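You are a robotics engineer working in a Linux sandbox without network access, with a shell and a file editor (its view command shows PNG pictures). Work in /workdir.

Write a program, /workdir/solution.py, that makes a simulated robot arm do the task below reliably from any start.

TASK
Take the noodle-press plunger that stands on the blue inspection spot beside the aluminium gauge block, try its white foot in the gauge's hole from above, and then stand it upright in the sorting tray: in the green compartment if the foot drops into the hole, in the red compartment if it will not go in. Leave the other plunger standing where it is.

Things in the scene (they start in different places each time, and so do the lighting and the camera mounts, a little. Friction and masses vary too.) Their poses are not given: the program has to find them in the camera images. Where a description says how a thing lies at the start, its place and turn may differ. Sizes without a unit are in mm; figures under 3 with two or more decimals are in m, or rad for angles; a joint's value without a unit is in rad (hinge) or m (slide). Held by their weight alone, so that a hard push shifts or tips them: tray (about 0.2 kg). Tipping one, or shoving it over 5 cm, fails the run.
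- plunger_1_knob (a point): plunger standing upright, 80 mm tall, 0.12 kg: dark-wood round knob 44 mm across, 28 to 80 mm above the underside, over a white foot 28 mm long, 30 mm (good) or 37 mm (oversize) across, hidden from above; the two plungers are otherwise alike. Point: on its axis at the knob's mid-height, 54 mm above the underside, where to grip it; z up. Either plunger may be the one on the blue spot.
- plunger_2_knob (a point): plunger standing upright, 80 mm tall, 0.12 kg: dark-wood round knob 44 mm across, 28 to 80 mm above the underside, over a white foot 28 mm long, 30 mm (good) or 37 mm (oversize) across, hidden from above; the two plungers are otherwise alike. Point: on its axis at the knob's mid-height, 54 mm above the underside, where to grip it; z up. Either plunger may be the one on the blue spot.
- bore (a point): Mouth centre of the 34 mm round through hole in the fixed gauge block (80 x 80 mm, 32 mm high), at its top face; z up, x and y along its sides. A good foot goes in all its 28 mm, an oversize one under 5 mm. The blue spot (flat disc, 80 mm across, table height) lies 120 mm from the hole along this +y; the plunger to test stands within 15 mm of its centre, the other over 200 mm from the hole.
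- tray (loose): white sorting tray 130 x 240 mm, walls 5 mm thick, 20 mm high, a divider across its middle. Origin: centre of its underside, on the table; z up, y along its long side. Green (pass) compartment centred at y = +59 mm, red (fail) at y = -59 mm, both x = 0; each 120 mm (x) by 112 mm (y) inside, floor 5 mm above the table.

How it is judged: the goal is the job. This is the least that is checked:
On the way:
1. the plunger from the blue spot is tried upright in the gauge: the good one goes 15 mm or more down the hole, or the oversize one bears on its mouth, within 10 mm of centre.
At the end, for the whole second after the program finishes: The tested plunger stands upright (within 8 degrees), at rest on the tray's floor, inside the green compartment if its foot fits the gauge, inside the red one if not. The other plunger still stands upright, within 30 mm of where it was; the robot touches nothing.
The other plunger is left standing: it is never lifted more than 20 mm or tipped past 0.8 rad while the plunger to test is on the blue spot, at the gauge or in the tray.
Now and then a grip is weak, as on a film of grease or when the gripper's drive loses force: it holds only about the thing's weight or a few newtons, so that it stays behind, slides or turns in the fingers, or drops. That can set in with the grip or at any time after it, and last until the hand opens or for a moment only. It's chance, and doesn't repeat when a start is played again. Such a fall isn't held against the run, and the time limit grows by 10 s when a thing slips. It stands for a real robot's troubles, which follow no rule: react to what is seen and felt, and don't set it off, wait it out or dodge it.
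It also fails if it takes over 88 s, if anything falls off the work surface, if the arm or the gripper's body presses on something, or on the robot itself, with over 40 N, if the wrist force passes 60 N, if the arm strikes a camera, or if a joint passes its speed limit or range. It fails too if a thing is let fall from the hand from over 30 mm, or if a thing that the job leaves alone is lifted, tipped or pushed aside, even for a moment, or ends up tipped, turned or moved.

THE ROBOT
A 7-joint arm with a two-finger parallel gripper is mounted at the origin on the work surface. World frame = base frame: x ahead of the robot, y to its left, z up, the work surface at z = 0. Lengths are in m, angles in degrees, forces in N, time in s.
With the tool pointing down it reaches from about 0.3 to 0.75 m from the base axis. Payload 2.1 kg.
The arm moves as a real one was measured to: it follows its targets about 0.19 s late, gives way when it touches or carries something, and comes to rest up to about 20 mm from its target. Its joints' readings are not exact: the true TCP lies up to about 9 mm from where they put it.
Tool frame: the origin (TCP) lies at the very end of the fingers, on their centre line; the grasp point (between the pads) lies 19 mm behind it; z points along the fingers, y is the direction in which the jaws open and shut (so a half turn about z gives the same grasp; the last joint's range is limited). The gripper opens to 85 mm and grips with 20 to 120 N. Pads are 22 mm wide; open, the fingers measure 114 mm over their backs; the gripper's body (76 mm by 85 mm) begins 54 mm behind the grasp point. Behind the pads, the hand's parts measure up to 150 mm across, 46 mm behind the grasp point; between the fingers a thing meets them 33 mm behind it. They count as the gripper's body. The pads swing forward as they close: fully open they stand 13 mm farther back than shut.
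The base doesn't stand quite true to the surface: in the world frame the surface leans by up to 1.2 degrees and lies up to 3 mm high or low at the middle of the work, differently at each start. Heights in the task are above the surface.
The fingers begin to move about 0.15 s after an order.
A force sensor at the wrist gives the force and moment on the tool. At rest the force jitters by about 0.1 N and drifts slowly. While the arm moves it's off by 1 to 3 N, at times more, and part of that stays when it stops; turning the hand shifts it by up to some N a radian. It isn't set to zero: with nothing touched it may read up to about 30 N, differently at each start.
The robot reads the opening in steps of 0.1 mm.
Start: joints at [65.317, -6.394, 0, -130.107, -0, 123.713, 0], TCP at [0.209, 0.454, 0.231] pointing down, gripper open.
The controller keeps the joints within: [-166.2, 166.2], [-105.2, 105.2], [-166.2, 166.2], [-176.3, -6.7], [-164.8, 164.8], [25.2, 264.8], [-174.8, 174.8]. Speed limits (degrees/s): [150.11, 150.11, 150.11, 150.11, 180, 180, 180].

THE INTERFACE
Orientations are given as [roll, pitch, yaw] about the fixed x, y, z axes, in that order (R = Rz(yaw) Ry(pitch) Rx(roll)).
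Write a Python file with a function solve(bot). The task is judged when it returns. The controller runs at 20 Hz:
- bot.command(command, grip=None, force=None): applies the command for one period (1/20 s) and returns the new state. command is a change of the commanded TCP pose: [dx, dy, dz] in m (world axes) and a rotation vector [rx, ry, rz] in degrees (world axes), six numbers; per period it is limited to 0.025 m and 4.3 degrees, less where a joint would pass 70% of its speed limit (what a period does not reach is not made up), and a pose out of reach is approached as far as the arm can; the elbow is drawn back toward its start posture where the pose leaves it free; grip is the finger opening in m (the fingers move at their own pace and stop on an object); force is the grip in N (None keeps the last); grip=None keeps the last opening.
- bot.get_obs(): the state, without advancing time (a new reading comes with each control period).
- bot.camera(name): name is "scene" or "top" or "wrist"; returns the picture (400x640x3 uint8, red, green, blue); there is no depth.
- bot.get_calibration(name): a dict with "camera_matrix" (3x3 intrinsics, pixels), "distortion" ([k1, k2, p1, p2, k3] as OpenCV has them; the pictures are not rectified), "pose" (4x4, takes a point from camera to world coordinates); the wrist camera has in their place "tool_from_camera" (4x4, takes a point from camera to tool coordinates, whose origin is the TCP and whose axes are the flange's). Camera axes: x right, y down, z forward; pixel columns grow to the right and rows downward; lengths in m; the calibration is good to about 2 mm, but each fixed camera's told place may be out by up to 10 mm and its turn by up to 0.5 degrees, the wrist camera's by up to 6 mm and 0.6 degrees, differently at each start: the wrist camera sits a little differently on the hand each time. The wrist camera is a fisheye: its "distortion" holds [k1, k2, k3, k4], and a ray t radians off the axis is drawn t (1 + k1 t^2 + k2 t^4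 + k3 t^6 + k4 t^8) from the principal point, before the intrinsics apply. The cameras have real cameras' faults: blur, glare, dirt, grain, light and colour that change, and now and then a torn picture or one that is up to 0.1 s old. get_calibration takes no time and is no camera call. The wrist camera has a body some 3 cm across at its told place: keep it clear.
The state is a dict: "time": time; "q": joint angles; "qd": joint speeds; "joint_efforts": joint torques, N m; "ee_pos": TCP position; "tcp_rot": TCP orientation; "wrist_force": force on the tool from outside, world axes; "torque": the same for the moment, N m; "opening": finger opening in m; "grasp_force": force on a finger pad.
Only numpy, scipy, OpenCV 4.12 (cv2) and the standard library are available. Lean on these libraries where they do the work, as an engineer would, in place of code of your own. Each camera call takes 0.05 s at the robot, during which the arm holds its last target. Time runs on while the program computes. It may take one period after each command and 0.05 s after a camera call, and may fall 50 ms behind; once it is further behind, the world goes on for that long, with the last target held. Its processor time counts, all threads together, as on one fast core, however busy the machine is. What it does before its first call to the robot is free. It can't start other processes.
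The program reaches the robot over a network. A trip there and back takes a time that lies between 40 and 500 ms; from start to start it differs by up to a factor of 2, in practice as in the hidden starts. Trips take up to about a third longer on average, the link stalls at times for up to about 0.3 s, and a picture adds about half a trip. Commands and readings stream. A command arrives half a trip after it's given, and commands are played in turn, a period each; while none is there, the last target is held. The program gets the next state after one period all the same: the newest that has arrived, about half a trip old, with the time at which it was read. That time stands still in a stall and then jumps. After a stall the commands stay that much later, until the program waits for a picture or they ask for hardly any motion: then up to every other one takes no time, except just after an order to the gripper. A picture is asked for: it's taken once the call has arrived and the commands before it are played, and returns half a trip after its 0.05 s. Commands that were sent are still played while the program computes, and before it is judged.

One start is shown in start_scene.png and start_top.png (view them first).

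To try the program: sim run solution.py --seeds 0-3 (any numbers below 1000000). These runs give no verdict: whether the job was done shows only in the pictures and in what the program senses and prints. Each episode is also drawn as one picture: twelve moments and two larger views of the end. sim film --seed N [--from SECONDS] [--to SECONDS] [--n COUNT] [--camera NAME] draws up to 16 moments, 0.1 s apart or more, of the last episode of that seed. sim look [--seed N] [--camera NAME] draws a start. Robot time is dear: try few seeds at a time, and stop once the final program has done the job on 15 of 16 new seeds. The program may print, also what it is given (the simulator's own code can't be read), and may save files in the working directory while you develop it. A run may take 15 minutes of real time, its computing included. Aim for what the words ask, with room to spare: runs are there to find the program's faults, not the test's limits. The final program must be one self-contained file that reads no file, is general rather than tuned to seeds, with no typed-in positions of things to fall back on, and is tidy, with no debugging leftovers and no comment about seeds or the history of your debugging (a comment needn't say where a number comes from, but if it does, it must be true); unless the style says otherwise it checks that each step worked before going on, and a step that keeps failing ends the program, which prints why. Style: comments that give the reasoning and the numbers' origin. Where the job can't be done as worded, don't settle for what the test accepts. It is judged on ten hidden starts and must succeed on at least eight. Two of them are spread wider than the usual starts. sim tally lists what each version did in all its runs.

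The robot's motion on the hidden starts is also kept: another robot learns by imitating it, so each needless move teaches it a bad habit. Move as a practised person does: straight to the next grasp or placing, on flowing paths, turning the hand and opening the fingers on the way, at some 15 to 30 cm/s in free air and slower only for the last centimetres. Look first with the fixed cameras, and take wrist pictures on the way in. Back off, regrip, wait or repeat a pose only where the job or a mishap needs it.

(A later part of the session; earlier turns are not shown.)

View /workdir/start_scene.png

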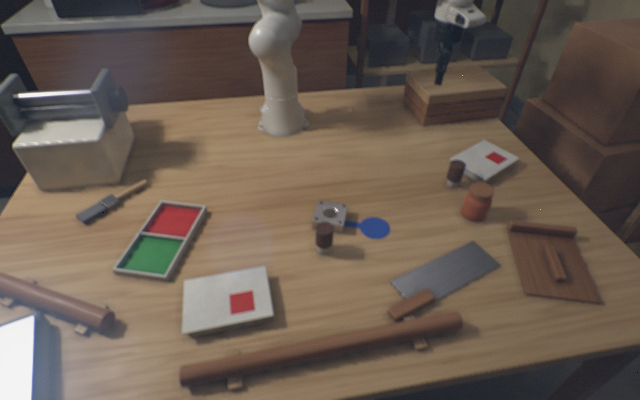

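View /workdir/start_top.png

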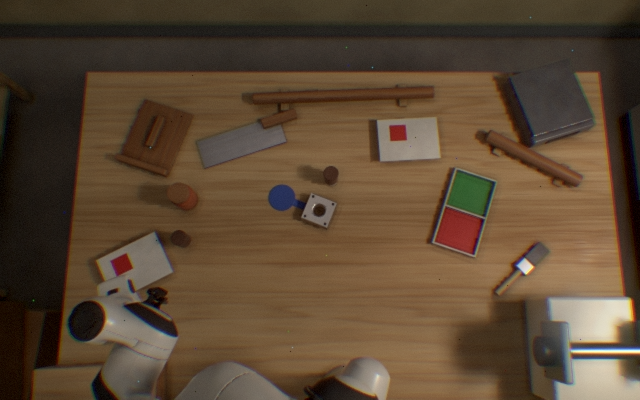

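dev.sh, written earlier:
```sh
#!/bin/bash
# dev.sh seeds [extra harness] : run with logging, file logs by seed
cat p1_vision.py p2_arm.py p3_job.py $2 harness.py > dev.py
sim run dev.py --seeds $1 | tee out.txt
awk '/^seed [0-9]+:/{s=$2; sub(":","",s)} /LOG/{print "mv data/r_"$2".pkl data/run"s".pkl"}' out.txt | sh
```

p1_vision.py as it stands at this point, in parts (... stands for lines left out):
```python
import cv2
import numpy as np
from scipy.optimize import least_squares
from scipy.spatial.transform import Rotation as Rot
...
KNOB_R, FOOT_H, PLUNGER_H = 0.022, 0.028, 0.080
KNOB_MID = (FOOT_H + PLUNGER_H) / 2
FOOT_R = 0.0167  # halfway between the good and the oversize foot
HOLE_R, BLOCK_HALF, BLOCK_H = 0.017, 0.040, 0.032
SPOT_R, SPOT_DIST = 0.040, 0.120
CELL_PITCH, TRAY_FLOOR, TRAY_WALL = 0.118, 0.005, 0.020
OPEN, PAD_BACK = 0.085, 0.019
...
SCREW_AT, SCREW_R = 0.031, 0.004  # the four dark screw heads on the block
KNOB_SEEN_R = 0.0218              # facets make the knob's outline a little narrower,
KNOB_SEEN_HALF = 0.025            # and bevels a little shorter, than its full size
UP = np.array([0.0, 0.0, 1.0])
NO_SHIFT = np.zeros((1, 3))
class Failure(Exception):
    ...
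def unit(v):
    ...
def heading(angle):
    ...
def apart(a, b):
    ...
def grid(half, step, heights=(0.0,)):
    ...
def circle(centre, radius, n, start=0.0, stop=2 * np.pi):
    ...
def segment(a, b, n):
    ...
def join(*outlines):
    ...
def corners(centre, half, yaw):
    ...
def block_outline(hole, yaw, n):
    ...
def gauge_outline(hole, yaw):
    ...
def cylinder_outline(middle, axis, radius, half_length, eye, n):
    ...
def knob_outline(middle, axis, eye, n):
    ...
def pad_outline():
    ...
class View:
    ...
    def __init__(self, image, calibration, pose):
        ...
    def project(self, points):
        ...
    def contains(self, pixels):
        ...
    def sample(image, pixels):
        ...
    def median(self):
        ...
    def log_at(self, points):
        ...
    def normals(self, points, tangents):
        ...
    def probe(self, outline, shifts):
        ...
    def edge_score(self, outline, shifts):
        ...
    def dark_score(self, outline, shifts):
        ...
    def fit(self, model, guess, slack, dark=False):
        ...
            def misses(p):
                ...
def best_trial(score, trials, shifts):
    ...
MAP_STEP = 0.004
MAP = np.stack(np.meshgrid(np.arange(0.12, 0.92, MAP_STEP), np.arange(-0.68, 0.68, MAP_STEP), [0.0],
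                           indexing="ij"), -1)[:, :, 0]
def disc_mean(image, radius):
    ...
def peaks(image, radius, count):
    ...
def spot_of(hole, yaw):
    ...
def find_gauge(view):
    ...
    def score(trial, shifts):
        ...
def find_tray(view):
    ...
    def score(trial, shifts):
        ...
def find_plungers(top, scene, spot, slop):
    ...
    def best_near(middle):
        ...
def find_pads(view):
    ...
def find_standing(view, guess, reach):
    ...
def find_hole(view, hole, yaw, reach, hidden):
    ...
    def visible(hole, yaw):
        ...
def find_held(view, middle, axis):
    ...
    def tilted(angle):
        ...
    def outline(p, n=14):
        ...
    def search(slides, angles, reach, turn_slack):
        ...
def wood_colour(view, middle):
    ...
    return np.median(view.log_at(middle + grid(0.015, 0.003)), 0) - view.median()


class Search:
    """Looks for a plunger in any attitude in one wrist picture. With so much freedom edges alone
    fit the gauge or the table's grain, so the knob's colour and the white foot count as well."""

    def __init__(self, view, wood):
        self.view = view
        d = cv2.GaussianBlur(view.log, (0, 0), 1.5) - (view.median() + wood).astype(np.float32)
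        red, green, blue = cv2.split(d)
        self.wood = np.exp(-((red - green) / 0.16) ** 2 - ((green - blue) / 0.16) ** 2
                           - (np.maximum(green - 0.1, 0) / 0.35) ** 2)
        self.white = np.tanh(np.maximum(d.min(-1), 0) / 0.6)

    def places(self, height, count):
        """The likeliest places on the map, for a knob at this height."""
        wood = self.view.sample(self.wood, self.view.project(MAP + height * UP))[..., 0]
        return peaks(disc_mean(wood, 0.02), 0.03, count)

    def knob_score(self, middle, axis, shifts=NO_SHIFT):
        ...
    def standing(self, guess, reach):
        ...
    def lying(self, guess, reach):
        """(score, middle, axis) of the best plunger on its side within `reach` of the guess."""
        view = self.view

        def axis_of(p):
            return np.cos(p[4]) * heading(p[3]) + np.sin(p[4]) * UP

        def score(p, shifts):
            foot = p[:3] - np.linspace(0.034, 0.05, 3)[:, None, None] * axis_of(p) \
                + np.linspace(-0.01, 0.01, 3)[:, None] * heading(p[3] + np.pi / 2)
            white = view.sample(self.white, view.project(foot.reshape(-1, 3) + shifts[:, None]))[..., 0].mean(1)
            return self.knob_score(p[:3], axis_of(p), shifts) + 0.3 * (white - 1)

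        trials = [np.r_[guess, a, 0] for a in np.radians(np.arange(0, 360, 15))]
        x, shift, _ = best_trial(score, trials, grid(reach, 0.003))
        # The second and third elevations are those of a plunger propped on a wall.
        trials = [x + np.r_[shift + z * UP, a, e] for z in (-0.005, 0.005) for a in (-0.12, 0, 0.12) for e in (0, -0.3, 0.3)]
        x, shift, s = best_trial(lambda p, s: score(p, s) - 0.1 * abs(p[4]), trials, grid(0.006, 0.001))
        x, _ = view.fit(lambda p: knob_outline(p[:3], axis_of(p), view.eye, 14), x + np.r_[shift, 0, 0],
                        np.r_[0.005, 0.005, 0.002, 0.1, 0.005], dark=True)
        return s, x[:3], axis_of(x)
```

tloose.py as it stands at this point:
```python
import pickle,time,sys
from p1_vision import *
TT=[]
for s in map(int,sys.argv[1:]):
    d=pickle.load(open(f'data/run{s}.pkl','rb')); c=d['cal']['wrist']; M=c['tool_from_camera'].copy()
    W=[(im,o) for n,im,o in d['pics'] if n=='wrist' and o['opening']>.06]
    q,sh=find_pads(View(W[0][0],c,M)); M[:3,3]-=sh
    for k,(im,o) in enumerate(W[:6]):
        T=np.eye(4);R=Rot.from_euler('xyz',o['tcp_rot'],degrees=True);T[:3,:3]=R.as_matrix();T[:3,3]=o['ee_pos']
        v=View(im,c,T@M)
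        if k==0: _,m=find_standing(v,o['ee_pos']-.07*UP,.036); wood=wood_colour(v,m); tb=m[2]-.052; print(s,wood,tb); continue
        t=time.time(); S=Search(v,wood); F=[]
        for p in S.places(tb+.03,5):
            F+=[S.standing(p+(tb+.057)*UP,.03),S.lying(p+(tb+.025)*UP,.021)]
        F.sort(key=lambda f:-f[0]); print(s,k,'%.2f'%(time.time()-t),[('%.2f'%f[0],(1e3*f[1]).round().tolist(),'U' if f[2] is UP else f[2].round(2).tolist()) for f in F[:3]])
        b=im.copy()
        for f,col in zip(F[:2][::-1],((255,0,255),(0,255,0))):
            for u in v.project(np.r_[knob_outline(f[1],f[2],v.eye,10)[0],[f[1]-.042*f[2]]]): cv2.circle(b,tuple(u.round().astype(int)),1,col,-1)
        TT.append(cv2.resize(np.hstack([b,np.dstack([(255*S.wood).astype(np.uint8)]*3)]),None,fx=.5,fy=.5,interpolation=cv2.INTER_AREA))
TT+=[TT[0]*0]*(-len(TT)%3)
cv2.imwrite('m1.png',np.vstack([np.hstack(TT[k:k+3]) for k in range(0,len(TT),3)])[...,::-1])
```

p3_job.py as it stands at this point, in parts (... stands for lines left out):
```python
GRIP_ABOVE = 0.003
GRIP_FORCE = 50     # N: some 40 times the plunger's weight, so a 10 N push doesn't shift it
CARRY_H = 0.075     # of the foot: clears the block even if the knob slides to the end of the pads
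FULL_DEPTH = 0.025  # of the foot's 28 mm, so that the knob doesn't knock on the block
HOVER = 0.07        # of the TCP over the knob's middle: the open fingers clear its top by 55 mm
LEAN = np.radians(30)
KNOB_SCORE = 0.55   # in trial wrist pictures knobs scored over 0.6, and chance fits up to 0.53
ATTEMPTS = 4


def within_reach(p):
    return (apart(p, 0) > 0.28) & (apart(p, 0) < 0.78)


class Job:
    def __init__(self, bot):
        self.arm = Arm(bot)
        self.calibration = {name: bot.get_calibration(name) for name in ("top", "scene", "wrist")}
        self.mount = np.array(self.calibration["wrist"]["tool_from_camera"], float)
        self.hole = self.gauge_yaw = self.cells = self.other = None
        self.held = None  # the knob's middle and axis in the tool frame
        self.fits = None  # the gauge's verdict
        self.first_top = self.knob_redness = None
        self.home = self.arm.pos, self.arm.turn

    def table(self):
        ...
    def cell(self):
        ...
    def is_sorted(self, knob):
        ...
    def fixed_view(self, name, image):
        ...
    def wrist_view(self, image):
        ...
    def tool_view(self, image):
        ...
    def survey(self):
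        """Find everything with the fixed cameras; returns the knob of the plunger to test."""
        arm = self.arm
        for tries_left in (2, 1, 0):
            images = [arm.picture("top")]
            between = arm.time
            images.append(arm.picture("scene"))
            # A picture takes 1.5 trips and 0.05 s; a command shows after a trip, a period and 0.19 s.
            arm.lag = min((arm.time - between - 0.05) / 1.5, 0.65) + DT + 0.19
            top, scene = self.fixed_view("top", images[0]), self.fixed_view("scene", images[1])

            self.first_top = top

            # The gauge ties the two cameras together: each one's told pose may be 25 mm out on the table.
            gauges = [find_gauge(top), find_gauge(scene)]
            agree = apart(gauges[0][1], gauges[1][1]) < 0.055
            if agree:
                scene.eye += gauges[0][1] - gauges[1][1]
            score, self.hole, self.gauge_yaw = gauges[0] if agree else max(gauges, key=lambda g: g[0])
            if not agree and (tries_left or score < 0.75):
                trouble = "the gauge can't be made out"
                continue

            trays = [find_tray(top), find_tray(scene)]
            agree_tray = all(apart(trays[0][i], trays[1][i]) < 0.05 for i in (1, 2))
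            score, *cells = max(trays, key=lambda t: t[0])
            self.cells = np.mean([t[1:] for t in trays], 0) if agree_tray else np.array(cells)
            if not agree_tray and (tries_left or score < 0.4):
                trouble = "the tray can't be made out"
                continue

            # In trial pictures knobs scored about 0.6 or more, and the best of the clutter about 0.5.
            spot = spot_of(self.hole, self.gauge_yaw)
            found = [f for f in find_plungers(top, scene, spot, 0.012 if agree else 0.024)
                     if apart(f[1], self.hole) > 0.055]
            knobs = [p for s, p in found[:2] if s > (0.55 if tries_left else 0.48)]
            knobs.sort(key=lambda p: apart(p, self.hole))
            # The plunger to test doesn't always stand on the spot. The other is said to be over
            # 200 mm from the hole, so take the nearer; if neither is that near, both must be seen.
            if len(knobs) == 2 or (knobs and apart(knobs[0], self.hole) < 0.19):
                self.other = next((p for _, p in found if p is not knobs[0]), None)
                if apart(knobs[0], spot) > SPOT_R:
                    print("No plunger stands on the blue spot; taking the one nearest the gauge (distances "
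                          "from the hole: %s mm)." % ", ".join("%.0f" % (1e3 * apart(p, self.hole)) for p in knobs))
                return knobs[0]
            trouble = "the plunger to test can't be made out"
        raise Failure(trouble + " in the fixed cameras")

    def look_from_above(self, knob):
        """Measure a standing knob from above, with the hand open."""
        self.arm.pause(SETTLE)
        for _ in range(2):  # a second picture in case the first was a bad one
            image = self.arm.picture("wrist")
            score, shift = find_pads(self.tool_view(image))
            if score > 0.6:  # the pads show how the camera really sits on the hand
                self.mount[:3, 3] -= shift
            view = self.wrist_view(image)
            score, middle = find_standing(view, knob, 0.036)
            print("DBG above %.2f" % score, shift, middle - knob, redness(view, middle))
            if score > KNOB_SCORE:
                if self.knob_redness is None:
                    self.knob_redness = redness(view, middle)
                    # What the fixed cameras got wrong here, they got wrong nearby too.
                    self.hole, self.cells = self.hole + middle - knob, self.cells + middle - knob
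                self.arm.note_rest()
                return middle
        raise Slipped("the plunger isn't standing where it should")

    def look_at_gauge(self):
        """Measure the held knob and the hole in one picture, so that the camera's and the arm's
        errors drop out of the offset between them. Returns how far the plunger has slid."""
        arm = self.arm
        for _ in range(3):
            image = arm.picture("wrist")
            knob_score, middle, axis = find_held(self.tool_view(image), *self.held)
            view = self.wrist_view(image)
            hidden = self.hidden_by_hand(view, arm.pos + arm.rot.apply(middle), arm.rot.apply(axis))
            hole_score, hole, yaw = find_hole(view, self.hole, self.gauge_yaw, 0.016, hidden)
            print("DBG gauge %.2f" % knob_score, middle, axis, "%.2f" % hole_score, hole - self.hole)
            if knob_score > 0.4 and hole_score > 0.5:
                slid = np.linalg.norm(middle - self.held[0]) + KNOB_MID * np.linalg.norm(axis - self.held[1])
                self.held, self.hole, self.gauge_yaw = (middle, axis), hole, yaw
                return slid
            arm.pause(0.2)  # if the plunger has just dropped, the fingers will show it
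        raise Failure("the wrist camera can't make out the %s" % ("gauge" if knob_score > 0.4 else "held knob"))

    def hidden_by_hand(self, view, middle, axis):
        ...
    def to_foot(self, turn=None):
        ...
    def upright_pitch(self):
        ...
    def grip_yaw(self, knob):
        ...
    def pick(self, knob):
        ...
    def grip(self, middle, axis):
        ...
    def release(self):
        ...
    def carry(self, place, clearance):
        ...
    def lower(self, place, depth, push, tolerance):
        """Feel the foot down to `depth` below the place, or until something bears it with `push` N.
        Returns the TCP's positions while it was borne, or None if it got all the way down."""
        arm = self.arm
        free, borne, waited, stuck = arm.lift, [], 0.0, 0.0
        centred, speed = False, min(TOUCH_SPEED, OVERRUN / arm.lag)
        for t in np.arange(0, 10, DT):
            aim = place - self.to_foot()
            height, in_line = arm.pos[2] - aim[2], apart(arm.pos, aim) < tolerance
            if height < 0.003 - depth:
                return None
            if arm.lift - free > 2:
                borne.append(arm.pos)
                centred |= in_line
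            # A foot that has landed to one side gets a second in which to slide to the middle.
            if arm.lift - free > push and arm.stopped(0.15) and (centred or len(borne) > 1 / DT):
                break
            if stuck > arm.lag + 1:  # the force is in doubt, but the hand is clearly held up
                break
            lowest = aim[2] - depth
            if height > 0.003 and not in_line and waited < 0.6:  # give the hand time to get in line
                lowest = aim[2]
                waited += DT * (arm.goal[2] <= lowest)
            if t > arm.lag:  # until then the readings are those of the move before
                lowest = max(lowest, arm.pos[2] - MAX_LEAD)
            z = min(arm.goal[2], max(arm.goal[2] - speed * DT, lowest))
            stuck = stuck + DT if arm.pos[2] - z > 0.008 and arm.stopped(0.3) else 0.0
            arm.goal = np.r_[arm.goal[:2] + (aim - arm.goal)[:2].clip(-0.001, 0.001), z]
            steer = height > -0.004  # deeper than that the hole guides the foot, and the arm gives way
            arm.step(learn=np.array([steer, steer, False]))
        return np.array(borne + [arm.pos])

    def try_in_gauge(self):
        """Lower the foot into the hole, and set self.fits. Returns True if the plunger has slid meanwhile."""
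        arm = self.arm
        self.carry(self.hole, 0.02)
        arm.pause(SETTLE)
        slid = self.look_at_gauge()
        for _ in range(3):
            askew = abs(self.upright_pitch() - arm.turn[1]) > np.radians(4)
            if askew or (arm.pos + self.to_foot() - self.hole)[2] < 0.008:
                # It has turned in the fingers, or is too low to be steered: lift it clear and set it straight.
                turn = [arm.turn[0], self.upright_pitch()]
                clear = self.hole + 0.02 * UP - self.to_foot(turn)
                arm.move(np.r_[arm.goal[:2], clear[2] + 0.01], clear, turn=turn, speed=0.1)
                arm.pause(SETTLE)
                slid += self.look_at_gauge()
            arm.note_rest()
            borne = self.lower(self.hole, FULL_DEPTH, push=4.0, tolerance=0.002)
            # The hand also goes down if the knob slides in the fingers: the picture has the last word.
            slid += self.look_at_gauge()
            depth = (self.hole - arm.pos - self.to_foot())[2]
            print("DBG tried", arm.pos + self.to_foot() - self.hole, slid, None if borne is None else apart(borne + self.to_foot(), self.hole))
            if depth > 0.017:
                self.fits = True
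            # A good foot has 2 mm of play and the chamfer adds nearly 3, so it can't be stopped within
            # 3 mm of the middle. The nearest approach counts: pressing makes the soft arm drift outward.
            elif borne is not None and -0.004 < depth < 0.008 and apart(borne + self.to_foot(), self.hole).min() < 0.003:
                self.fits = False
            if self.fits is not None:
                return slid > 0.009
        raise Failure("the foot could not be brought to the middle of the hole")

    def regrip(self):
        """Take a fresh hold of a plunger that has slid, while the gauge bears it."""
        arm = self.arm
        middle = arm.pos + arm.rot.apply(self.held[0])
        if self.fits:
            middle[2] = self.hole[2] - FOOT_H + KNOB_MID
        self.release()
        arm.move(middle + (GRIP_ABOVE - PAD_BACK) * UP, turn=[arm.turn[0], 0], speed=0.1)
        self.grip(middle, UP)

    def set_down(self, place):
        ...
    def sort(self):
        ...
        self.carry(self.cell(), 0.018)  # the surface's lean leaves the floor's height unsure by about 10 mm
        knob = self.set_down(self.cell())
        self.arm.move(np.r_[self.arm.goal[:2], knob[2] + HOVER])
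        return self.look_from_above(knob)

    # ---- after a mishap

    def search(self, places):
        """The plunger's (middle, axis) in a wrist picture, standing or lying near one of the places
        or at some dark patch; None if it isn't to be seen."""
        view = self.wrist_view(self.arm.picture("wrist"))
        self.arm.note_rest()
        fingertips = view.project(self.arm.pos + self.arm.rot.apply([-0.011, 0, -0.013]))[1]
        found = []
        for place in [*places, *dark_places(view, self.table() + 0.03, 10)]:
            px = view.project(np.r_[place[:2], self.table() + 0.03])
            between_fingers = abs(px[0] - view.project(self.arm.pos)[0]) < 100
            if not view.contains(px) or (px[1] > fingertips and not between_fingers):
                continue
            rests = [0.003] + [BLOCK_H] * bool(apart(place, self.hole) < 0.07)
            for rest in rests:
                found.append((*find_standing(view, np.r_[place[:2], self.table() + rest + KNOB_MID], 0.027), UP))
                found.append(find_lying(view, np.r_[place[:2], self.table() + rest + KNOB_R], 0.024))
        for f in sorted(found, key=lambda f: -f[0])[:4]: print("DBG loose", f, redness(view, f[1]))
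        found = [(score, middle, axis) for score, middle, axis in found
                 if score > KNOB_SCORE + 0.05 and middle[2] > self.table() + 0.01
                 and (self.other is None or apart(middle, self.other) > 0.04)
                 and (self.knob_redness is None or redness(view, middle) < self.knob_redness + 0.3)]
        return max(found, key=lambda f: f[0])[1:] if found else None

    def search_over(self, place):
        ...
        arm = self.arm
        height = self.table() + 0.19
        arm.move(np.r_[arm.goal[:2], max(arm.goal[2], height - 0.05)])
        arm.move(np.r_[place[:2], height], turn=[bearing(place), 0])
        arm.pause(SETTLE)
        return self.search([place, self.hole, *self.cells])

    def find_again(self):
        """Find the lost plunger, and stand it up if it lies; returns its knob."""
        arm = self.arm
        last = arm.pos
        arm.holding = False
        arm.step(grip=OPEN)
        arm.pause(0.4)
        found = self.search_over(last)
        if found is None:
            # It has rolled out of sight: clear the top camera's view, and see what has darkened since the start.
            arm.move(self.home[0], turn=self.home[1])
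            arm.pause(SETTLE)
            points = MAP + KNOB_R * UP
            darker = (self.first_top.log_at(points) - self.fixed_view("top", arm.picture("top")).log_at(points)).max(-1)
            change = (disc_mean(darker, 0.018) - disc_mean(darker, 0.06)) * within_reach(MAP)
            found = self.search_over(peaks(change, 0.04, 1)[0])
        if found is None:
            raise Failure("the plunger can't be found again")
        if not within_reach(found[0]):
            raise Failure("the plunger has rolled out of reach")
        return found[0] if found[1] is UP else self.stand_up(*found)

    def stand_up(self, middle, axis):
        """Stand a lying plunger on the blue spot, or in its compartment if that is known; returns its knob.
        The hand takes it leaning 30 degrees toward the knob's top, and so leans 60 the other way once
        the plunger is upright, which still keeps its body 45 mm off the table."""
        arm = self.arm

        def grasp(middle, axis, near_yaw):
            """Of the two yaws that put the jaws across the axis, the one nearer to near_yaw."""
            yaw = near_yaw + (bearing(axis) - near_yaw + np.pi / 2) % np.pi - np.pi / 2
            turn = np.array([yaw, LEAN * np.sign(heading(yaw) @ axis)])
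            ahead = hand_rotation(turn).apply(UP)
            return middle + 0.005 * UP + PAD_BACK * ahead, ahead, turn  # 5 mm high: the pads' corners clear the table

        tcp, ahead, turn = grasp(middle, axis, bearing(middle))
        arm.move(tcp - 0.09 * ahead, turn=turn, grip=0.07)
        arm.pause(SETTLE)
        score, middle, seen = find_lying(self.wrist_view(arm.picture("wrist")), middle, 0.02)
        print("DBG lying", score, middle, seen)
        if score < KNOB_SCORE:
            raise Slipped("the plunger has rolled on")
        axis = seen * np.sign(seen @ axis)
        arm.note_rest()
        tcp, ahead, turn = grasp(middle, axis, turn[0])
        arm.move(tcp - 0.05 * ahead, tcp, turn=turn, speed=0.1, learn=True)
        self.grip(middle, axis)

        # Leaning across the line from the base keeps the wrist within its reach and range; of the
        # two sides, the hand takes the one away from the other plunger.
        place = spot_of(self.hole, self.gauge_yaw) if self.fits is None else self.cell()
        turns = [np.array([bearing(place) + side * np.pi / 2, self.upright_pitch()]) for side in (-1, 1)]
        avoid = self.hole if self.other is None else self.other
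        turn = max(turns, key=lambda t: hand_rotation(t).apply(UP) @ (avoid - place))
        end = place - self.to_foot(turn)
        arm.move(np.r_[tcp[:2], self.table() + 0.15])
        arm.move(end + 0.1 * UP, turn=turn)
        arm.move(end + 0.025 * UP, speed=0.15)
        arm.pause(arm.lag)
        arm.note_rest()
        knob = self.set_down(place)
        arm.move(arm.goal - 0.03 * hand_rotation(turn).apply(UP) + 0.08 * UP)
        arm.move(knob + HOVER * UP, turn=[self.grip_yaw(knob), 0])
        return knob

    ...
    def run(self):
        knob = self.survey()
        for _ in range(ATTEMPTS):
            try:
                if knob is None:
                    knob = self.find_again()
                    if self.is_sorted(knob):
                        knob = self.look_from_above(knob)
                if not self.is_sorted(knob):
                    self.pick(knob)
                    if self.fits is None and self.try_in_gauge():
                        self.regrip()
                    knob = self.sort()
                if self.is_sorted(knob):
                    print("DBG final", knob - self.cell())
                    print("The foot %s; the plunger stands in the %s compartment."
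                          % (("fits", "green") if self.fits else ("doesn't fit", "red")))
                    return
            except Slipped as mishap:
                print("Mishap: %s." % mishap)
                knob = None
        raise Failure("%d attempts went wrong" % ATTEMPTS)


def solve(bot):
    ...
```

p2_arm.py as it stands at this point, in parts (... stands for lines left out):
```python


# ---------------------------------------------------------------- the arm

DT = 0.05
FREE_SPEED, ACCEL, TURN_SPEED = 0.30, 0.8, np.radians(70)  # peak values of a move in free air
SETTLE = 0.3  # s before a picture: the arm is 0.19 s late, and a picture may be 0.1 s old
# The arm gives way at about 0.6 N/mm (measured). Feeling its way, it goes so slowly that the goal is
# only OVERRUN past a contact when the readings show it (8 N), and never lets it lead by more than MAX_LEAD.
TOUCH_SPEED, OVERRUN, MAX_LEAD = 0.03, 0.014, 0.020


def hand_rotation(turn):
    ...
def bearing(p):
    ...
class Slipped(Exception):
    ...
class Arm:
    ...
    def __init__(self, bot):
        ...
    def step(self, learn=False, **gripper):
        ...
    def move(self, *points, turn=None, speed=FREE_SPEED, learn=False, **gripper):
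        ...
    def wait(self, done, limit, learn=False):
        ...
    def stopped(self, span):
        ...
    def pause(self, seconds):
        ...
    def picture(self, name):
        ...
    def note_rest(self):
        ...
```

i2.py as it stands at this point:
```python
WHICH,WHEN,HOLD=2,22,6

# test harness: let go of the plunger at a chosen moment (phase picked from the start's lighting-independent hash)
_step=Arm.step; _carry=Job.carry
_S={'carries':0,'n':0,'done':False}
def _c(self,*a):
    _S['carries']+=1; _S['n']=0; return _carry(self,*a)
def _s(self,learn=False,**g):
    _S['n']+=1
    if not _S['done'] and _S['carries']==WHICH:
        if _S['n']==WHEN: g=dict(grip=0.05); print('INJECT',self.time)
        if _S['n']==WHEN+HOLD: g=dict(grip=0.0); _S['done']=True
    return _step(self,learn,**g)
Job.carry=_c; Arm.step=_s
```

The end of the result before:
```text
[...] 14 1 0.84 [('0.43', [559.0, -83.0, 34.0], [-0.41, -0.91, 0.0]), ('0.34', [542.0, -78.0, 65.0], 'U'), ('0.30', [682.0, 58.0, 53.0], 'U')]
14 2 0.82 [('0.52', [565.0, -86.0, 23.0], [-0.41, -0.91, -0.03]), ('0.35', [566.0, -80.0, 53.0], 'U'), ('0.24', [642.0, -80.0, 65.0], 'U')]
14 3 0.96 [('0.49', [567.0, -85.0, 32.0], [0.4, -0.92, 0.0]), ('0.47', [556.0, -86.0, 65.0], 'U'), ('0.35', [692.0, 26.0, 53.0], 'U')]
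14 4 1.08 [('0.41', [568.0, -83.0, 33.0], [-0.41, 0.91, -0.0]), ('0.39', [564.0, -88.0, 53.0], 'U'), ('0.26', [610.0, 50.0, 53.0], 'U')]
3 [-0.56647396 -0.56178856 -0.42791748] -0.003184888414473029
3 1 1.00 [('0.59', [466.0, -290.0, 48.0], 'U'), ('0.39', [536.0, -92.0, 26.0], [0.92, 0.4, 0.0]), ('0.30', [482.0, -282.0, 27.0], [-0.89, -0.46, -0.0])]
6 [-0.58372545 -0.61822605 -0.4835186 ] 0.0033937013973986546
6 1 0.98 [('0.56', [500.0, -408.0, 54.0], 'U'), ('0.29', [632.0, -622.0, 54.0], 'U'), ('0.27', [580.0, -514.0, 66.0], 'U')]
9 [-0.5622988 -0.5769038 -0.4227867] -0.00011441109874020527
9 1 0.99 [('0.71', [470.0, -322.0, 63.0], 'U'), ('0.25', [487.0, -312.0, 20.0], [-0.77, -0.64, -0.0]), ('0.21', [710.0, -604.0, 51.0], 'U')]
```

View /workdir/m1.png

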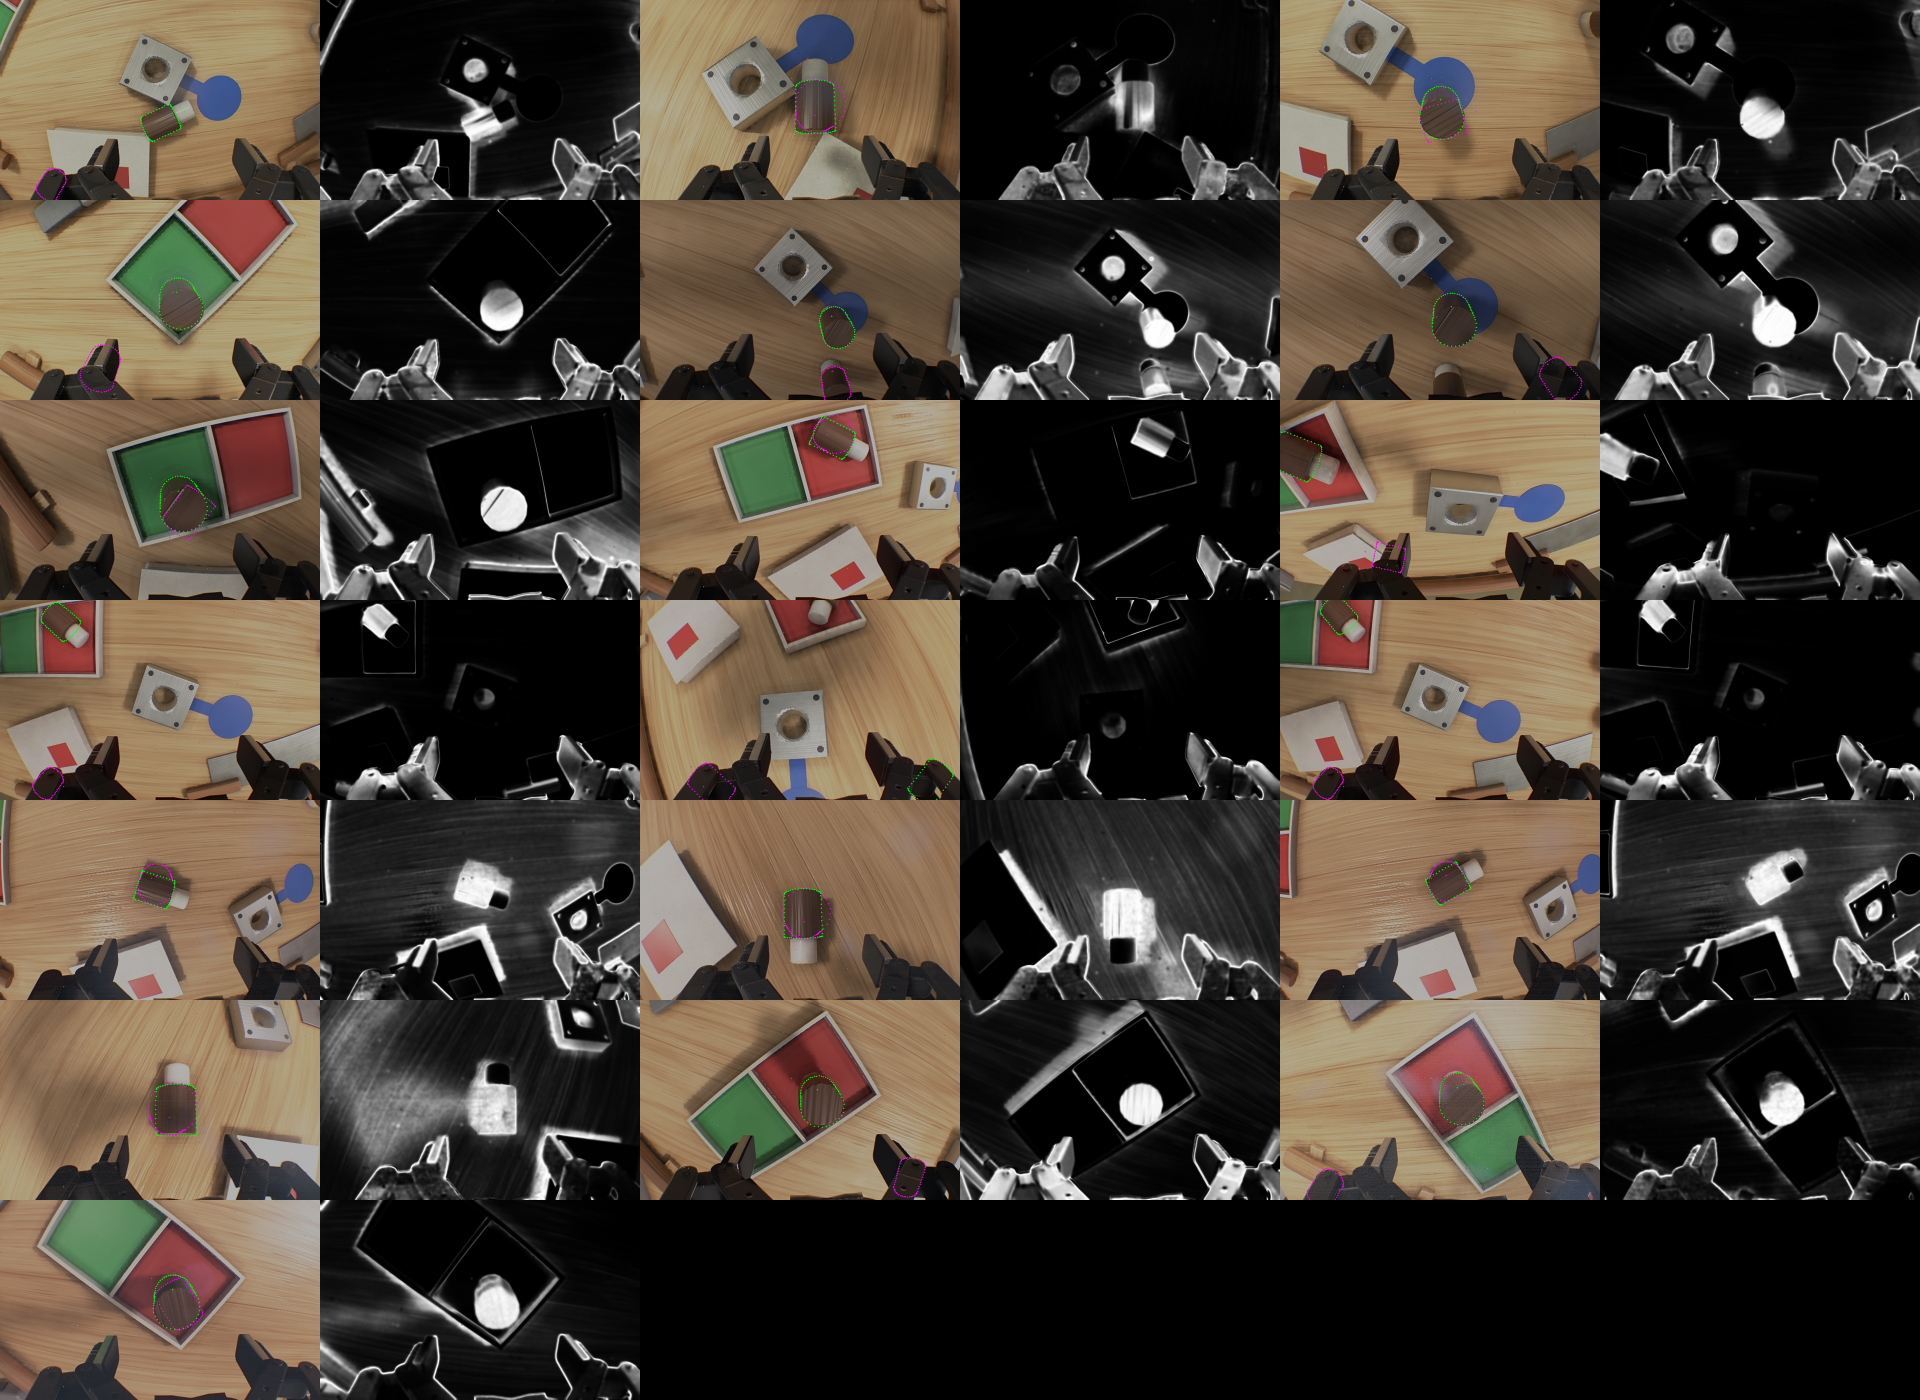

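```bash
cd /workdir; python3 - <<'E'
def rep(a,b):
    global s
    assert a in s,a
    s=s.replace(a,b)
def between(a,b,new):
    global s
    i=s.index(a);j=s.index(b,i); s=s[:i]+new+s[j:]
s=open('p1_vision.py').read()
between("    def __init__(self, view, wood):","    def places",'''    def __init__(self, view, wood, fingertips):
        """`wood` is the knob's colour; `fingertips` are the pixels of the two open fingers' tips."""
        self.view = view
        relative = cv2.GaussianBlur(view.log, (0, 0), 1.5) - view.median().astype(np.float32)
        unlike = relative - wood.astype(np.float32)
        red, green, blue = cv2.split(unlike)
        self.wood = np.exp(-((red - green) / 0.16) ** 2 - ((green - blue) / 0.16) ** 2
                           - (np.maximum(green - 0.1, 0) / 0.35) ** 2)
        (left, right), row = np.sort(fingertips[:, 0]).astype(int), int(fingertips[:, 1].min())
        self.wood[row:, :left + 5] = self.wood[row:, right - 10:] = 0
        # White is lighter than the knob in every colour, and less yellow than the table.
        self.white = (np.tanh(unlike.min(-1).clip(0) / 0.3)
                      * np.tanh((relative[..., 2] - relative[..., 0] - 0.05).clip(0) / 0.1))

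''')
between("            foot = p[:3] - np.linspace","        trials = [np.r_[guess",'''            axis = axis_of(p)
            foot = p[:3] - (KNOB_MID - FOOT_H / 2) * axis
            patch = foot + grid(0.008, 0.008) @ np.array([axis, heading(p[3] + np.pi / 2), UP])
            white = view.sample(self.white, view.project(patch + shifts[:, None]))[..., 0].mean(1)
            outline = cylinder_outline(foot, axis, FOOT_R, FOOT_H / 2, view.eye, 3)
            return self.knob_score(p[:3], axis, shifts) + 0.2 * (white - 0.8) + 0.15 * view.edge_score(outline, shifts)

''')
open('p1_vision.py','w').write(s)
s=open('tloose.py').read()
rep("S=Search(v,wood)","S=Search(v,wood,v.project(o['ee_pos']+R.apply([[-.01,y*o['opening']/2,-.013] for y in(-1,1)])))")
open('tloose.py','w').write(s)

s=open('p3_job.py').read()
rep("self.knob_redness = None","self.wood = None")
rep(", redness(view, middle))\n            if score",")\n            if score")
rep('''                if self.knob_redness is None:
                    self.knob_redness = redness(view, middle)
''','''                if self.wood is None:
                    self.wood = wood_colour(view, middle)
''')
between("    def search(self","    def find_again",'''    def search(self):
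        arm = self.arm
        arm.pause(SETTLE)
        view = self.wrist_view(arm.picture("wrist"))
        arm.note_rest()
        tips = arm.pos + arm.rot.apply([[-0.01, side * arm.opening / 2, -0.013] for side in (-1, 1)])
        return Search(view, self.wood, view.project(tips))

    def search_over(self, place):
        """Rise, and look down from high over the place, where the wrist camera takes in some 30 by 50 cm.
        Returns the plunger's (middle, axis), or None."""
        arm = self.arm
        height = self.table() + 0.19
        if arm.goal[2] < height - 0.09:  # first get the fingers clear of it
            arm.move(np.r_[arm.goal[:2], height - 0.06])
        arm.move(np.r_[place[:2], height], turn=[bearing(place), 0])
        search, found = self.search(), []
        for p in search.places(self.table() + 0.03, 4):
            for rest in [0.003] + [BLOCK_H] * int(apart(p, self.hole) < 0.06):
                base = p + (self.table() + rest) * UP
                found += [search.standing(base + KNOB_MID * UP, 0.03), search.lying(base + KNOB_R * UP, 0.021)]
        for f in sorted(found, key=lambda f: -f[0])[:3]: print("DBG loose", f)
        found = [f for f in found if f[0] > SEARCH_SCORE and (self.other is None or apart(f[1], self.other) > 0.04)]
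        return max(found, key=lambda f: f[0])[1:] if found else None

''')
rep('''        arm.pause(SETTLE)
        score, middle, seen = find_lying(self.wrist_view(arm.picture("wrist")), middle, 0.02)
        print("DBG lying", score, middle, seen)
        if score < KNOB_SCORE:
            raise Slipped("the plunger has rolled on")
        axis = seen * np.sign(seen @ axis)
        arm.note_rest()
''','''        score, middle, seen = self.search().lying(middle, 0.015)
        print("DBG lying", score, middle, seen)
        if score < SEARCH_SCORE or seen @ axis < 0.8:
            raise Slipped("the plunger doesn't lie as it seemed to")
        axis = seen
''')
rep("place = spot_of(self.hole, self.gauge_yaw) if self.fits is None else self.cell()","place = spot_of(self.hole, self.gauge_yaw)")
rep('''"""Stand a lying plunger on the blue spot, or in its compartment if that is known; returns its knob.
        The hand takes it leaning 30 degrees toward the knob's top, and so leans 60 the other way once
        the plunger is upright, which still keeps its body 45 mm off the table."""''','''"""Stand a lying plunger on the blue spot, where the table is clear all round; returns its knob.
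        The hand takes it leaning 30 degrees toward the knob's top, and so leans 60 the other way once
        the plunger is upright, which still keeps its body 45 mm off the table."""''')
rep("ATTEMPTS = 4","SEARCH_SCORE = 0.4  # likewise for a Search\nATTEMPTS = 4")
rep('''        last = arm.pos
''','''        if self.wood is None:
            raise Failure("the wrist camera finds no plunger where the fixed cameras saw it")
        last = arm.pos
''')
open('p3_job.py','w').write(s)
E
python3 tloose.py 11 12 13 14 3 6 9
```

```text
11 [-0.61498785 -0.6642885  -0.5269084 ] 0.00031711724433827054
11 1 1.11 [('0.73', [678.0, -100.0, 18.0], [0.35, -0.94, 0.0]), ('0.39', [598.0, -100.0, 51.0], 'U'), ('0.35', [581.0, -87.0, 19.0], [-0.85, 0.53, -0.0])]
11 2 1.09 [('0.52', [677.0, -94.0, 22.0], [0.37, -0.93, 0.0]), ('0.34', [680.0, -100.0, 51.0], 'U'), ('0.33', [604.0, -97.0, 13.0], [0.95, -0.3, 0.0])]
11 3 1.25 [('0.61', [672.0, -2.0, 51.0], 'U'), ('0.34', [588.0, -80.0, 38.0], [-0.84, 0.54, -0.02]), ('0.32', [694.0, 4.0, 25.0], [0.38, -0.93, -0.0])]
11 4 1.41 [('0.61', [466.0, -402.0, 51.0], 'U'), ('0.39', [483.0, -397.0, 25.0], [-0.15, 0.99, 0.0]), ('0.17', [652.0, -340.0, 51.0], 'U')]
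12 [-0.5340271  -0.51621723 -0.37918663] -0.0009869102665813687
12 1 1.35 [('0.72', [468.0, 220.0, 50.0], 'U'), ('0.46', [476.0, 229.0, 29.0], [-0.7, -0.65, 0.3]), ('0.43', [420.0, 134.0, 50.0], 'U')]
12 2 1.28 [('0.68', [468.0, 222.0, 50.0], 'U'), ('0.41', [416.0, 130.0, 50.0], 'U'), ('0.35', [411.0, 150.0, 19.0], [0.21, 0.98, -0.0])]
12 3 1.19 [('0.65', [590.0, -310.0, 62.0], 'U'), ('0.49', [609.0, -285.0, 20.0], [-0.99, 0.14, 0.0]), ('0.27', [632.0, -226.0, 29.0], [-0.72, -0.63, -0.3])]
13 [-0.736104   -0.86776066 -0.7551894 ] 0.0035246024188812716
13 1 1.21 [('0.77', [484.0, -91.0, 23.0], [-0.63, -0.78, -0.0]), ('0.50', [478.0, -98.0, 67.0], 'U'), ('0.22', [645.0, -108.0, 33.0], [-0.43, 0.85, 0.3])]
13 2 1.26 [('0.47', [485.0, -88.0, 29.0], [-0.77, -0.57, 0.29]), ('0.19', [922.0, 20.0, 55.0], 'U'), ('0.16', [482.0, -74.0, 67.0], 'U')]
13 3 1.11 [('0.78', [488.0, -96.0, 26.0], [-0.62, -0.78, -0.0]), ('0.35', [486.0, -90.0, 55.0], 'U'), ('0.30', [619.0, 80.0, 19.0], [0.98, -0.21, 0.0])]
13 4 1.11 [('0.33', [479.0, -52.0, 33.0], [-0.93, 0.37, 0.0]), ('0.31', [594.0, 76.0, 17.0], [-0.97, 0.26, 0.0]), ('0.28', [608.0, 70.0, 55.0], 'U')]
13 5 1.04 [('0.65', [486.0, -96.0, 24.0], [-0.65, -0.76, -0.0]), ('0.33', [612.0, 65.0, 24.0], [0.92, -0.4, 0.0]), ('0.31', [492.0, -78.0, 55.0], 'U')]
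14 [-0.48926973 -0.46838474 -0.34643793] 0.0023594289554664596
14 1 0.95 [('0.55', [560.0, -83.0, 33.0], [-0.41, -0.91, 0.0]), ('0.39', [626.0, 72.0, 33.0], [0.32, -0.95, 0.0]), ('0.34', [542.0, -78.0, 65.0], 'U')]
14 2 0.99 [('0.72', [565.0, -86.0, 23.0], [-0.41, -0.91, -0.03]), ('0.35', [566.0, -80.0, 53.0], 'U'), ('0.35', [631.0, -122.0, 20.0], [-0.97, -0.25, -0.0])]
14 3 1.04 [('0.66', [567.0, -85.0, 32.0], [0.4, -0.92, 0.0]), ('0.47', [556.0, -86.0, 65.0], 'U'), ('0.39', [623.0, 69.0, 33.0], [0.26, -0.97, -0.0])]
14 4 1.08 [('0.59', [568.0, -83.0, 33.0], [0.41, -0.91, 0.0]), ('0.39', [564.0, -88.0, 53.0], 'U'), ('0.33', [716.0, 182.0, 26.0], [-0.05, 0.95, -0.3])]
3 [-0.56647396 -0.56178856 -0.42791748] -0.003184888414473029
3 1 1.10 [('0.59', [466.0, -290.0, 48.0], 'U'), ('0.33', [468.0, -284.0, 31.0], [-0.87, -0.49, 0.0]), ('0.25', [384.0, -354.0, 48.0], 'U')]
6 [-0.58372545 -0.61822605 -0.4835186 ] 0.0033937013973986546
6 1 1.19 [('0.56', [500.0, -408.0, 54.0], 'U'), ('0.35', [522.0, -400.0, 24.0], [0.5, -0.87, -0.0]), ('0.18', [378.0, -516.0, 24.0], [-0.87, -0.4, 0.3])]
9 [-0.5622988 -0.5769038 -0.4227867] -0.00011441109874020527
9 1 1.18 [('0.71', [470.0, -322.0, 63.0], 'U'), ('0.35', [489.0, -315.0, 20.0], [-0.92, -0.39, -0.0]), ('0.13', [632.0, -230.0, 63.0], 'U')]
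```

```bash
cd /workdir; python3 - <<'E'
def rep(a,b):
    global s
    assert a in s,a
    s=s.replace(a,b)
def between(a,b,new):
    global s
    i=s.index(a);j=s.index(b,i); s=s[:i]+new+s[j:]
s=open('p2_arm.py').read()
rep("np.radians(70)","np.radians(55)")
open('p2_arm.py','w').write(s)
s=open('p3_job.py').read()
rep("SEARCH_SCORE = 0.4  # likewise for a Search","SEARCH_SCORE = 0.45  # likewise for a Search: over 0.5, and up to 0.43 for the hole")
rep("knob, 0.036)","knob, 0.042)")
between("            # The gauge ties","            if not agree and",'''            # Each camera's told pose may be some 25 mm out on the table. Shift both to meet at the gauge.
            gauges = [find_gauge(top), find_gauge(scene)]
            score, self.hole, self.gauge_yaw = max(gauges, key=lambda g: g[0])
            agree = apart(gauges[0][1], gauges[1][1]) < 0.06
            if agree:
                self.hole, self.gauge_yaw = (gauges[0][1] + gauges[1][1]) / 2, gauges[0][2]
                top.eye += self.hole - gauges[0][1]
                scene.eye += self.hole - gauges[1][1]
''')
rep("            self.first_top = top\n","            self.first_top = images[0]\n")
rep('''            points = MAP + KNOB_R * UP
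            darker = (self.first_top.log_at(points) - self.fixed_view("top", arm.picture("top")).log_at(points)).max(-1)
''','''            before, now = (self.fixed_view("top", image).log_at(MAP + KNOB_R * UP)
                           for image in (self.first_top, arm.picture("top")))
            darker = (before - now).max(-1)
''')
rep(''' Returns how far the plunger has slid."""''','''"""''')
between("                slid = np.linalg.norm(middle","            arm.pause(0.2)","                self.held, self.hole, self.gauge_yaw = (middle, axis), hole, yaw\n                return\n")
rep("slid = self.look_at_gauge()","self.look_at_gauge()");rep("slid += self.look_at_gauge()","self.look_at_gauge()")
rep(", slid, None if",", None if")
rep(''' Returns True if the plunger has slid meanwhile."""''','''"""''')
rep("                return slid > 0.009\n","                return\n")
rep('''    def regrip(self):''','''    def has_slid(self):
        """Whether the plunger sits clearly otherwise than it was taken (the pictures are good to about 3 mm)."""
        return abs(self.held[0][2] + PAD_BACK - GRIP_ABOVE) > 0.008 or abs(self.upright_pitch()) > np.radians(5)

    def regrip(self):''')
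rep('''                    if self.fits is None and self.try_in_gauge():
                        self.regrip()
''','''                    if self.fits is None:
                        self.try_in_gauge()
                        if self.has_slid():
                            self.regrip()
''')
rep('''        arm = self.arm
        middle = arm.pos + arm.rot.apply(self.held[0])
        if self.fits:''','''        print("The plunger has slid in the fingers; taking a fresh hold.")
        arm = self.arm
        middle = arm.pos + arm.rot.apply(self.held[0])
        if self.fits:''')
rep('''            if arm.lift - free > 2:
''','''            settling = t < arm.lag + 0.15  # the readings are still those of the move before
            if settling:
                free = np.median([r["wrist_force"][2] for r in arm.readings[-5:]])
            elif arm.lift - free > 2:
''')
rep("if arm.lift - free > push and arm.stopped(0.15) and (centred or len(borne) > 1 / DT):","if borne and arm.lift - free > push and arm.stopped(0.15) and (centred or len(borne) > 1 / DT):")
rep("            if t > arm.lag:  # until then the readings are those of the move before\n","            if not settling:\n")
open('p3_job.py','w').write(s)
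E
cat > i3.py <<'E'

# test harness: grip in a wrong place / askew while the program believes the grip is nominal
_grip=Job.grip; _n=[0]
def _g(self,middle,axis):
    _n[0]+=1
    if _n[0]>1: return _grip(self,middle,axis)
    arm=self.arm; t0=arm.turn
    if MODE=='slide': arm.move(arm.goal+.02*UP)
    else: arm.move(arm.goal+.001*UP,turn=t0+[0,.22])
    _grip(self,middle,axis)
    self.held=(np.array([0,0,-.016]),-UP)
    if MODE!='slide': arm.move(arm.goal+.02*UP,turn=t0)
Job.grip=_g
E
(echo "WHICH,WHEN,HOLD=2,22,6"; cat inj.py) > i2.py; ./dev.sh 13-14 i2.py;  (echo "MODE='slide'"; cat i3.py) > i4.py; ./dev.sh 15 i4.py; (echo "MODE='turn'"; cat i3.py) > i4.py; ./dev.sh 16 i4.py
```

```text
seed 13: ran (75.06 s, 2.47 s of it while the program computed)
  peaks (forces smoothed over 0.04 s; joint_speed as a share of its limit): {'wrist_N': 12.99, 'joint_speed': 0.7}
  printed:
    DBG above 0.90 [ 0.0023 -0.0031 -0.0011] [-0.0035 -0.0118  0.0018]
    DBG grip err [0.0031 0.0015 0.0002]
    DBG gauge 0.83 [-0.0053 -0.0003 -0.0171] [-0.0144 -0.0032 -0.9999] 0.68 [0.0003 0.0013 0.0003]
    DBG gauge 0.82 [-0.0057 -0.     -0.0177] [-0.0144 -0.0032 -0.9999] 0.71 [-0.0002  0.0006 -0.0001]
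    DBG tried [-0.0014 -0.0013 -0.0243] None
    INJECT 13.425
    Mishap: the plunger has left the fingers.
    DBG loose (0.823992999103559, array([ 0.4762, -0.1044,  0.0333]), array([-0.1079, -0.9928, -0.0521]))
    DBG loose (0.5091407405694988, array([ 0.476, -0.11 ,  0.065]), array([0., 0., 1.]))
    DBG loose (0.18173979250050787, array([ 0.6457, -0.1093,  0.0322]), array([-0.7841,  0.6206,  0.0001]))
    DBG lying 0.7754677259976123 [ 0.4787 -0.0977  0.0168] [-0.1066 -0.9943  0.    ]
    DBG grip err [0.0001 0.0032 0.0055]
    DBG placed [0.0027 0.0004 0.014 ]
    DBG above 0.44 [-0.0001 -0.     -0.    ] [-0.0159 -0.0183  0.0061]
    DBG above 0.43 [-0.  0.  0.] [-0.0165 -0.0173  0.0061]
    Mishap: the plunger isn't standing where it should.
    DBG loose (0.7148024112509046, array([0.7212, 0.1411, 0.0161]), array([ 0.5853, -0.8108, -0.0006]))
    DBG loose (0.33736708911995056, array([0.7  , 0.138, 0.053]), array([0., 0., 1.]))
    DBG loose (0.20647909953719817, array([0.6074, 0.4481, 0.0329]), array([-0.0057,  1.    ,  0.0001]))
    DBG lying 0.5973445545274197 [0.7156 0.1458 0.0178] [ 0.5791 -0.8152  0.0116]
    DBG grip err [ 0.0016 -0.0014 -0.0032]
    DBG placed [ 0.0253  0.0014 -0.0074]
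    DBG above 0.77 [-0.  0. -0.] [ 0.0031 -0.0033 -0.0012]
    DBG grip err [-0.0015 -0.0007  0.0022]
    DBG placed [ 0.0019  0.001  -0.0076]
    DBG above 0.82 [-0.  0. -0.] [ 0.0013 -0.0018 -0.007 ]
    DBG final [ 0.0032 -0.0008  0.047 ]
    The foot fits; the plunger stands in the green compartment.
    LOG 17604_2083
seed 14: ran (48.84 s, 1.82 s of it while the program computed)
  peaks (forces smoothed over 0.04 s; joint_speed as a share of its limit): {'wrist_N': 9.58, 'joint_speed': 0.64}
  printed:
    DBG above 0.82 [ 0.0049 -0.0014  0.0007] [ 0.0069 -0.0145  0.0007]
    DBG grip err [-0.0007  0.0008  0.0024]
    DBG gauge 0.58 [-0.0016  0.0002 -0.0165] [-0.0146  0.0005 -0.9999] 0.93 [-0.0015 -0.0017  0.0036]
    DBG gauge 0.42 [-0.0047  0.0003 -0.0195] [-0.0146  0.0005 -0.9999] 0.82 [-0.0015  0.0005 -0.0006]
    DBG tried [-0.0011 -0.0016 -0.02  ] None
    INJECT 12.875
    Mishap: the plunger has left the fingers.
    DBG loose (0.5906956732879038, array([ 0.5868, -0.0945,  0.0337]), array([-0.067 , -0.9978,  0.0001]))
    DBG loose (0.41066066890336733, array([0.6376, 0.0734, 0.0526]), array([ 0.4407, -0.8977,  0.0001]))
    DBG loose (0.36758017341285454, array([0.6262, 0.0708, 0.0342]), array([ 0.399 , -0.917 ,  0.0003]))
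    DBG lying 0.5723740738981142 [ 0.5884 -0.0921  0.0212] [-0.0938 -0.9912  0.0935]
    DBG grip err [-0.0013 -0.001   0.0008]
    DBG placed [ 0.0011  0.0001 -0.0084]
    DBG above 0.81 [-0. -0. -0.] [ 0.0057 -0.0037 -0.0036]
    DBG grip err [-0.0023 -0.0019  0.0024]
    DBG placed [ 0.0008  0.0004 -0.0012]
    DBG above 0.78 [-0. -0.  0.] [ 0.0007 -0.0031  0.0002]
    DBG final [ 0.0015 -0.0026  0.0542]
    The foot fits; the plunger stands in the green compartment.
    LOG 17563_2084
seed 13 drawn, picture: /workdir/pics/film_27_13.png
seed 14 drawn, picture: /workdir/pics/film_27_14.png
2 run
seed 15: ran (28.98 s, 1.04 s of it while the program computed)
  peaks (forces smoothed over 0.04 s; joint_speed as a share of its limit): {'wrist_N': 8.74, 'joint_speed': 0.18}
  printed:
    DBG above 0.91 [ 0.0012  0.0054 -0.0021] [ 0.0039 -0.0114 -0.0016]
    DBG grip err [ 0.0089  0.0005 -0.0054]
    DBG gauge 0.84 [-0.0126 -0.0002  0.0007] [-0.0236  0.     -0.9997] 0.75 [-0.0045  0.0012  0.0012]
    DBG gauge 0.79 [-0.0126 -0.0002  0.0007] [-0.0236  0.     -0.9997] 0.77 [ 0.0002 -0.0014 -0.0003]
    DBG gauge 0.79 [-0.0126 -0.0002  0.0008] [-0.0236  0.     -0.9997] 0.79 [-0.0006  0.0012  0.0003]
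    DBG tried [ 0.0007 -0.0015 -0.0234] None
    The plunger has slid in the fingers; taking a fresh hold.
    DBG grip err [0.0066 0.     0.0022]
    DBG placed [0.001  0.0009 0.0018]
    DBG above 0.92 [-0. -0. -0.] [ 0.0005  0.0007 -0.0071]
    DBG final [0.0015 0.0016 0.0469]
    The foot fits; the plunger stands in the green compartment.
    LOG 17658_4352
seed 15 drawn, picture: /workdir/pics/film_28_15.png
1 run
seed 16: ran (31.27 s, 1.02 s of it while the program computed)
  peaks (forces smoothed over 0.04 s; joint_speed as a share of its limit): {'wrist_N': 10.36, 'joint_speed': 0.39}
  printed:
    DBG above 0.92 [ 0.0054  0.001  -0.0016] [-0.0003 -0.0022  0.0007]
    DBG grip err [0.001  0.0002 0.0027]
    DBG gauge 0.89 [-0.0103 -0.0003 -0.0153] [-0.2269  0.     -0.9739] 0.75 [-0.0022 -0.0024  0.0047]
    DBG gauge 0.89 [-0.0103 -0.0003 -0.0154] [-0.2269  0.     -0.9739] 0.73 [ 0.0011 -0.0012  0.0003]
    DBG gauge 0.83 [-0.0104 -0.0003 -0.0155] [-0.2269  0.     -0.9739] 0.91 [-0.0011  0.0002 -0.0005]
    DBG tried [ 0.001  -0.0004 -0.0197] [0.0011]
    The plunger has slid in the fingers; taking a fresh hold.
    DBG grip err [ 0.0033 -0.0009  0.0019]
    DBG placed [0.0009 0.0001 0.0028]
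    DBG above 0.90 [-0.  0. -0.] [-0.0003 -0.0005  0.0004]
    DBG final [ 0.0007 -0.0004  0.0544]
    The foot fits; the plunger stands in the green compartment.
    LOG 17720_5392
seed 16 drawn, picture: /workdir/pics/film_29_16.png
1 run
```

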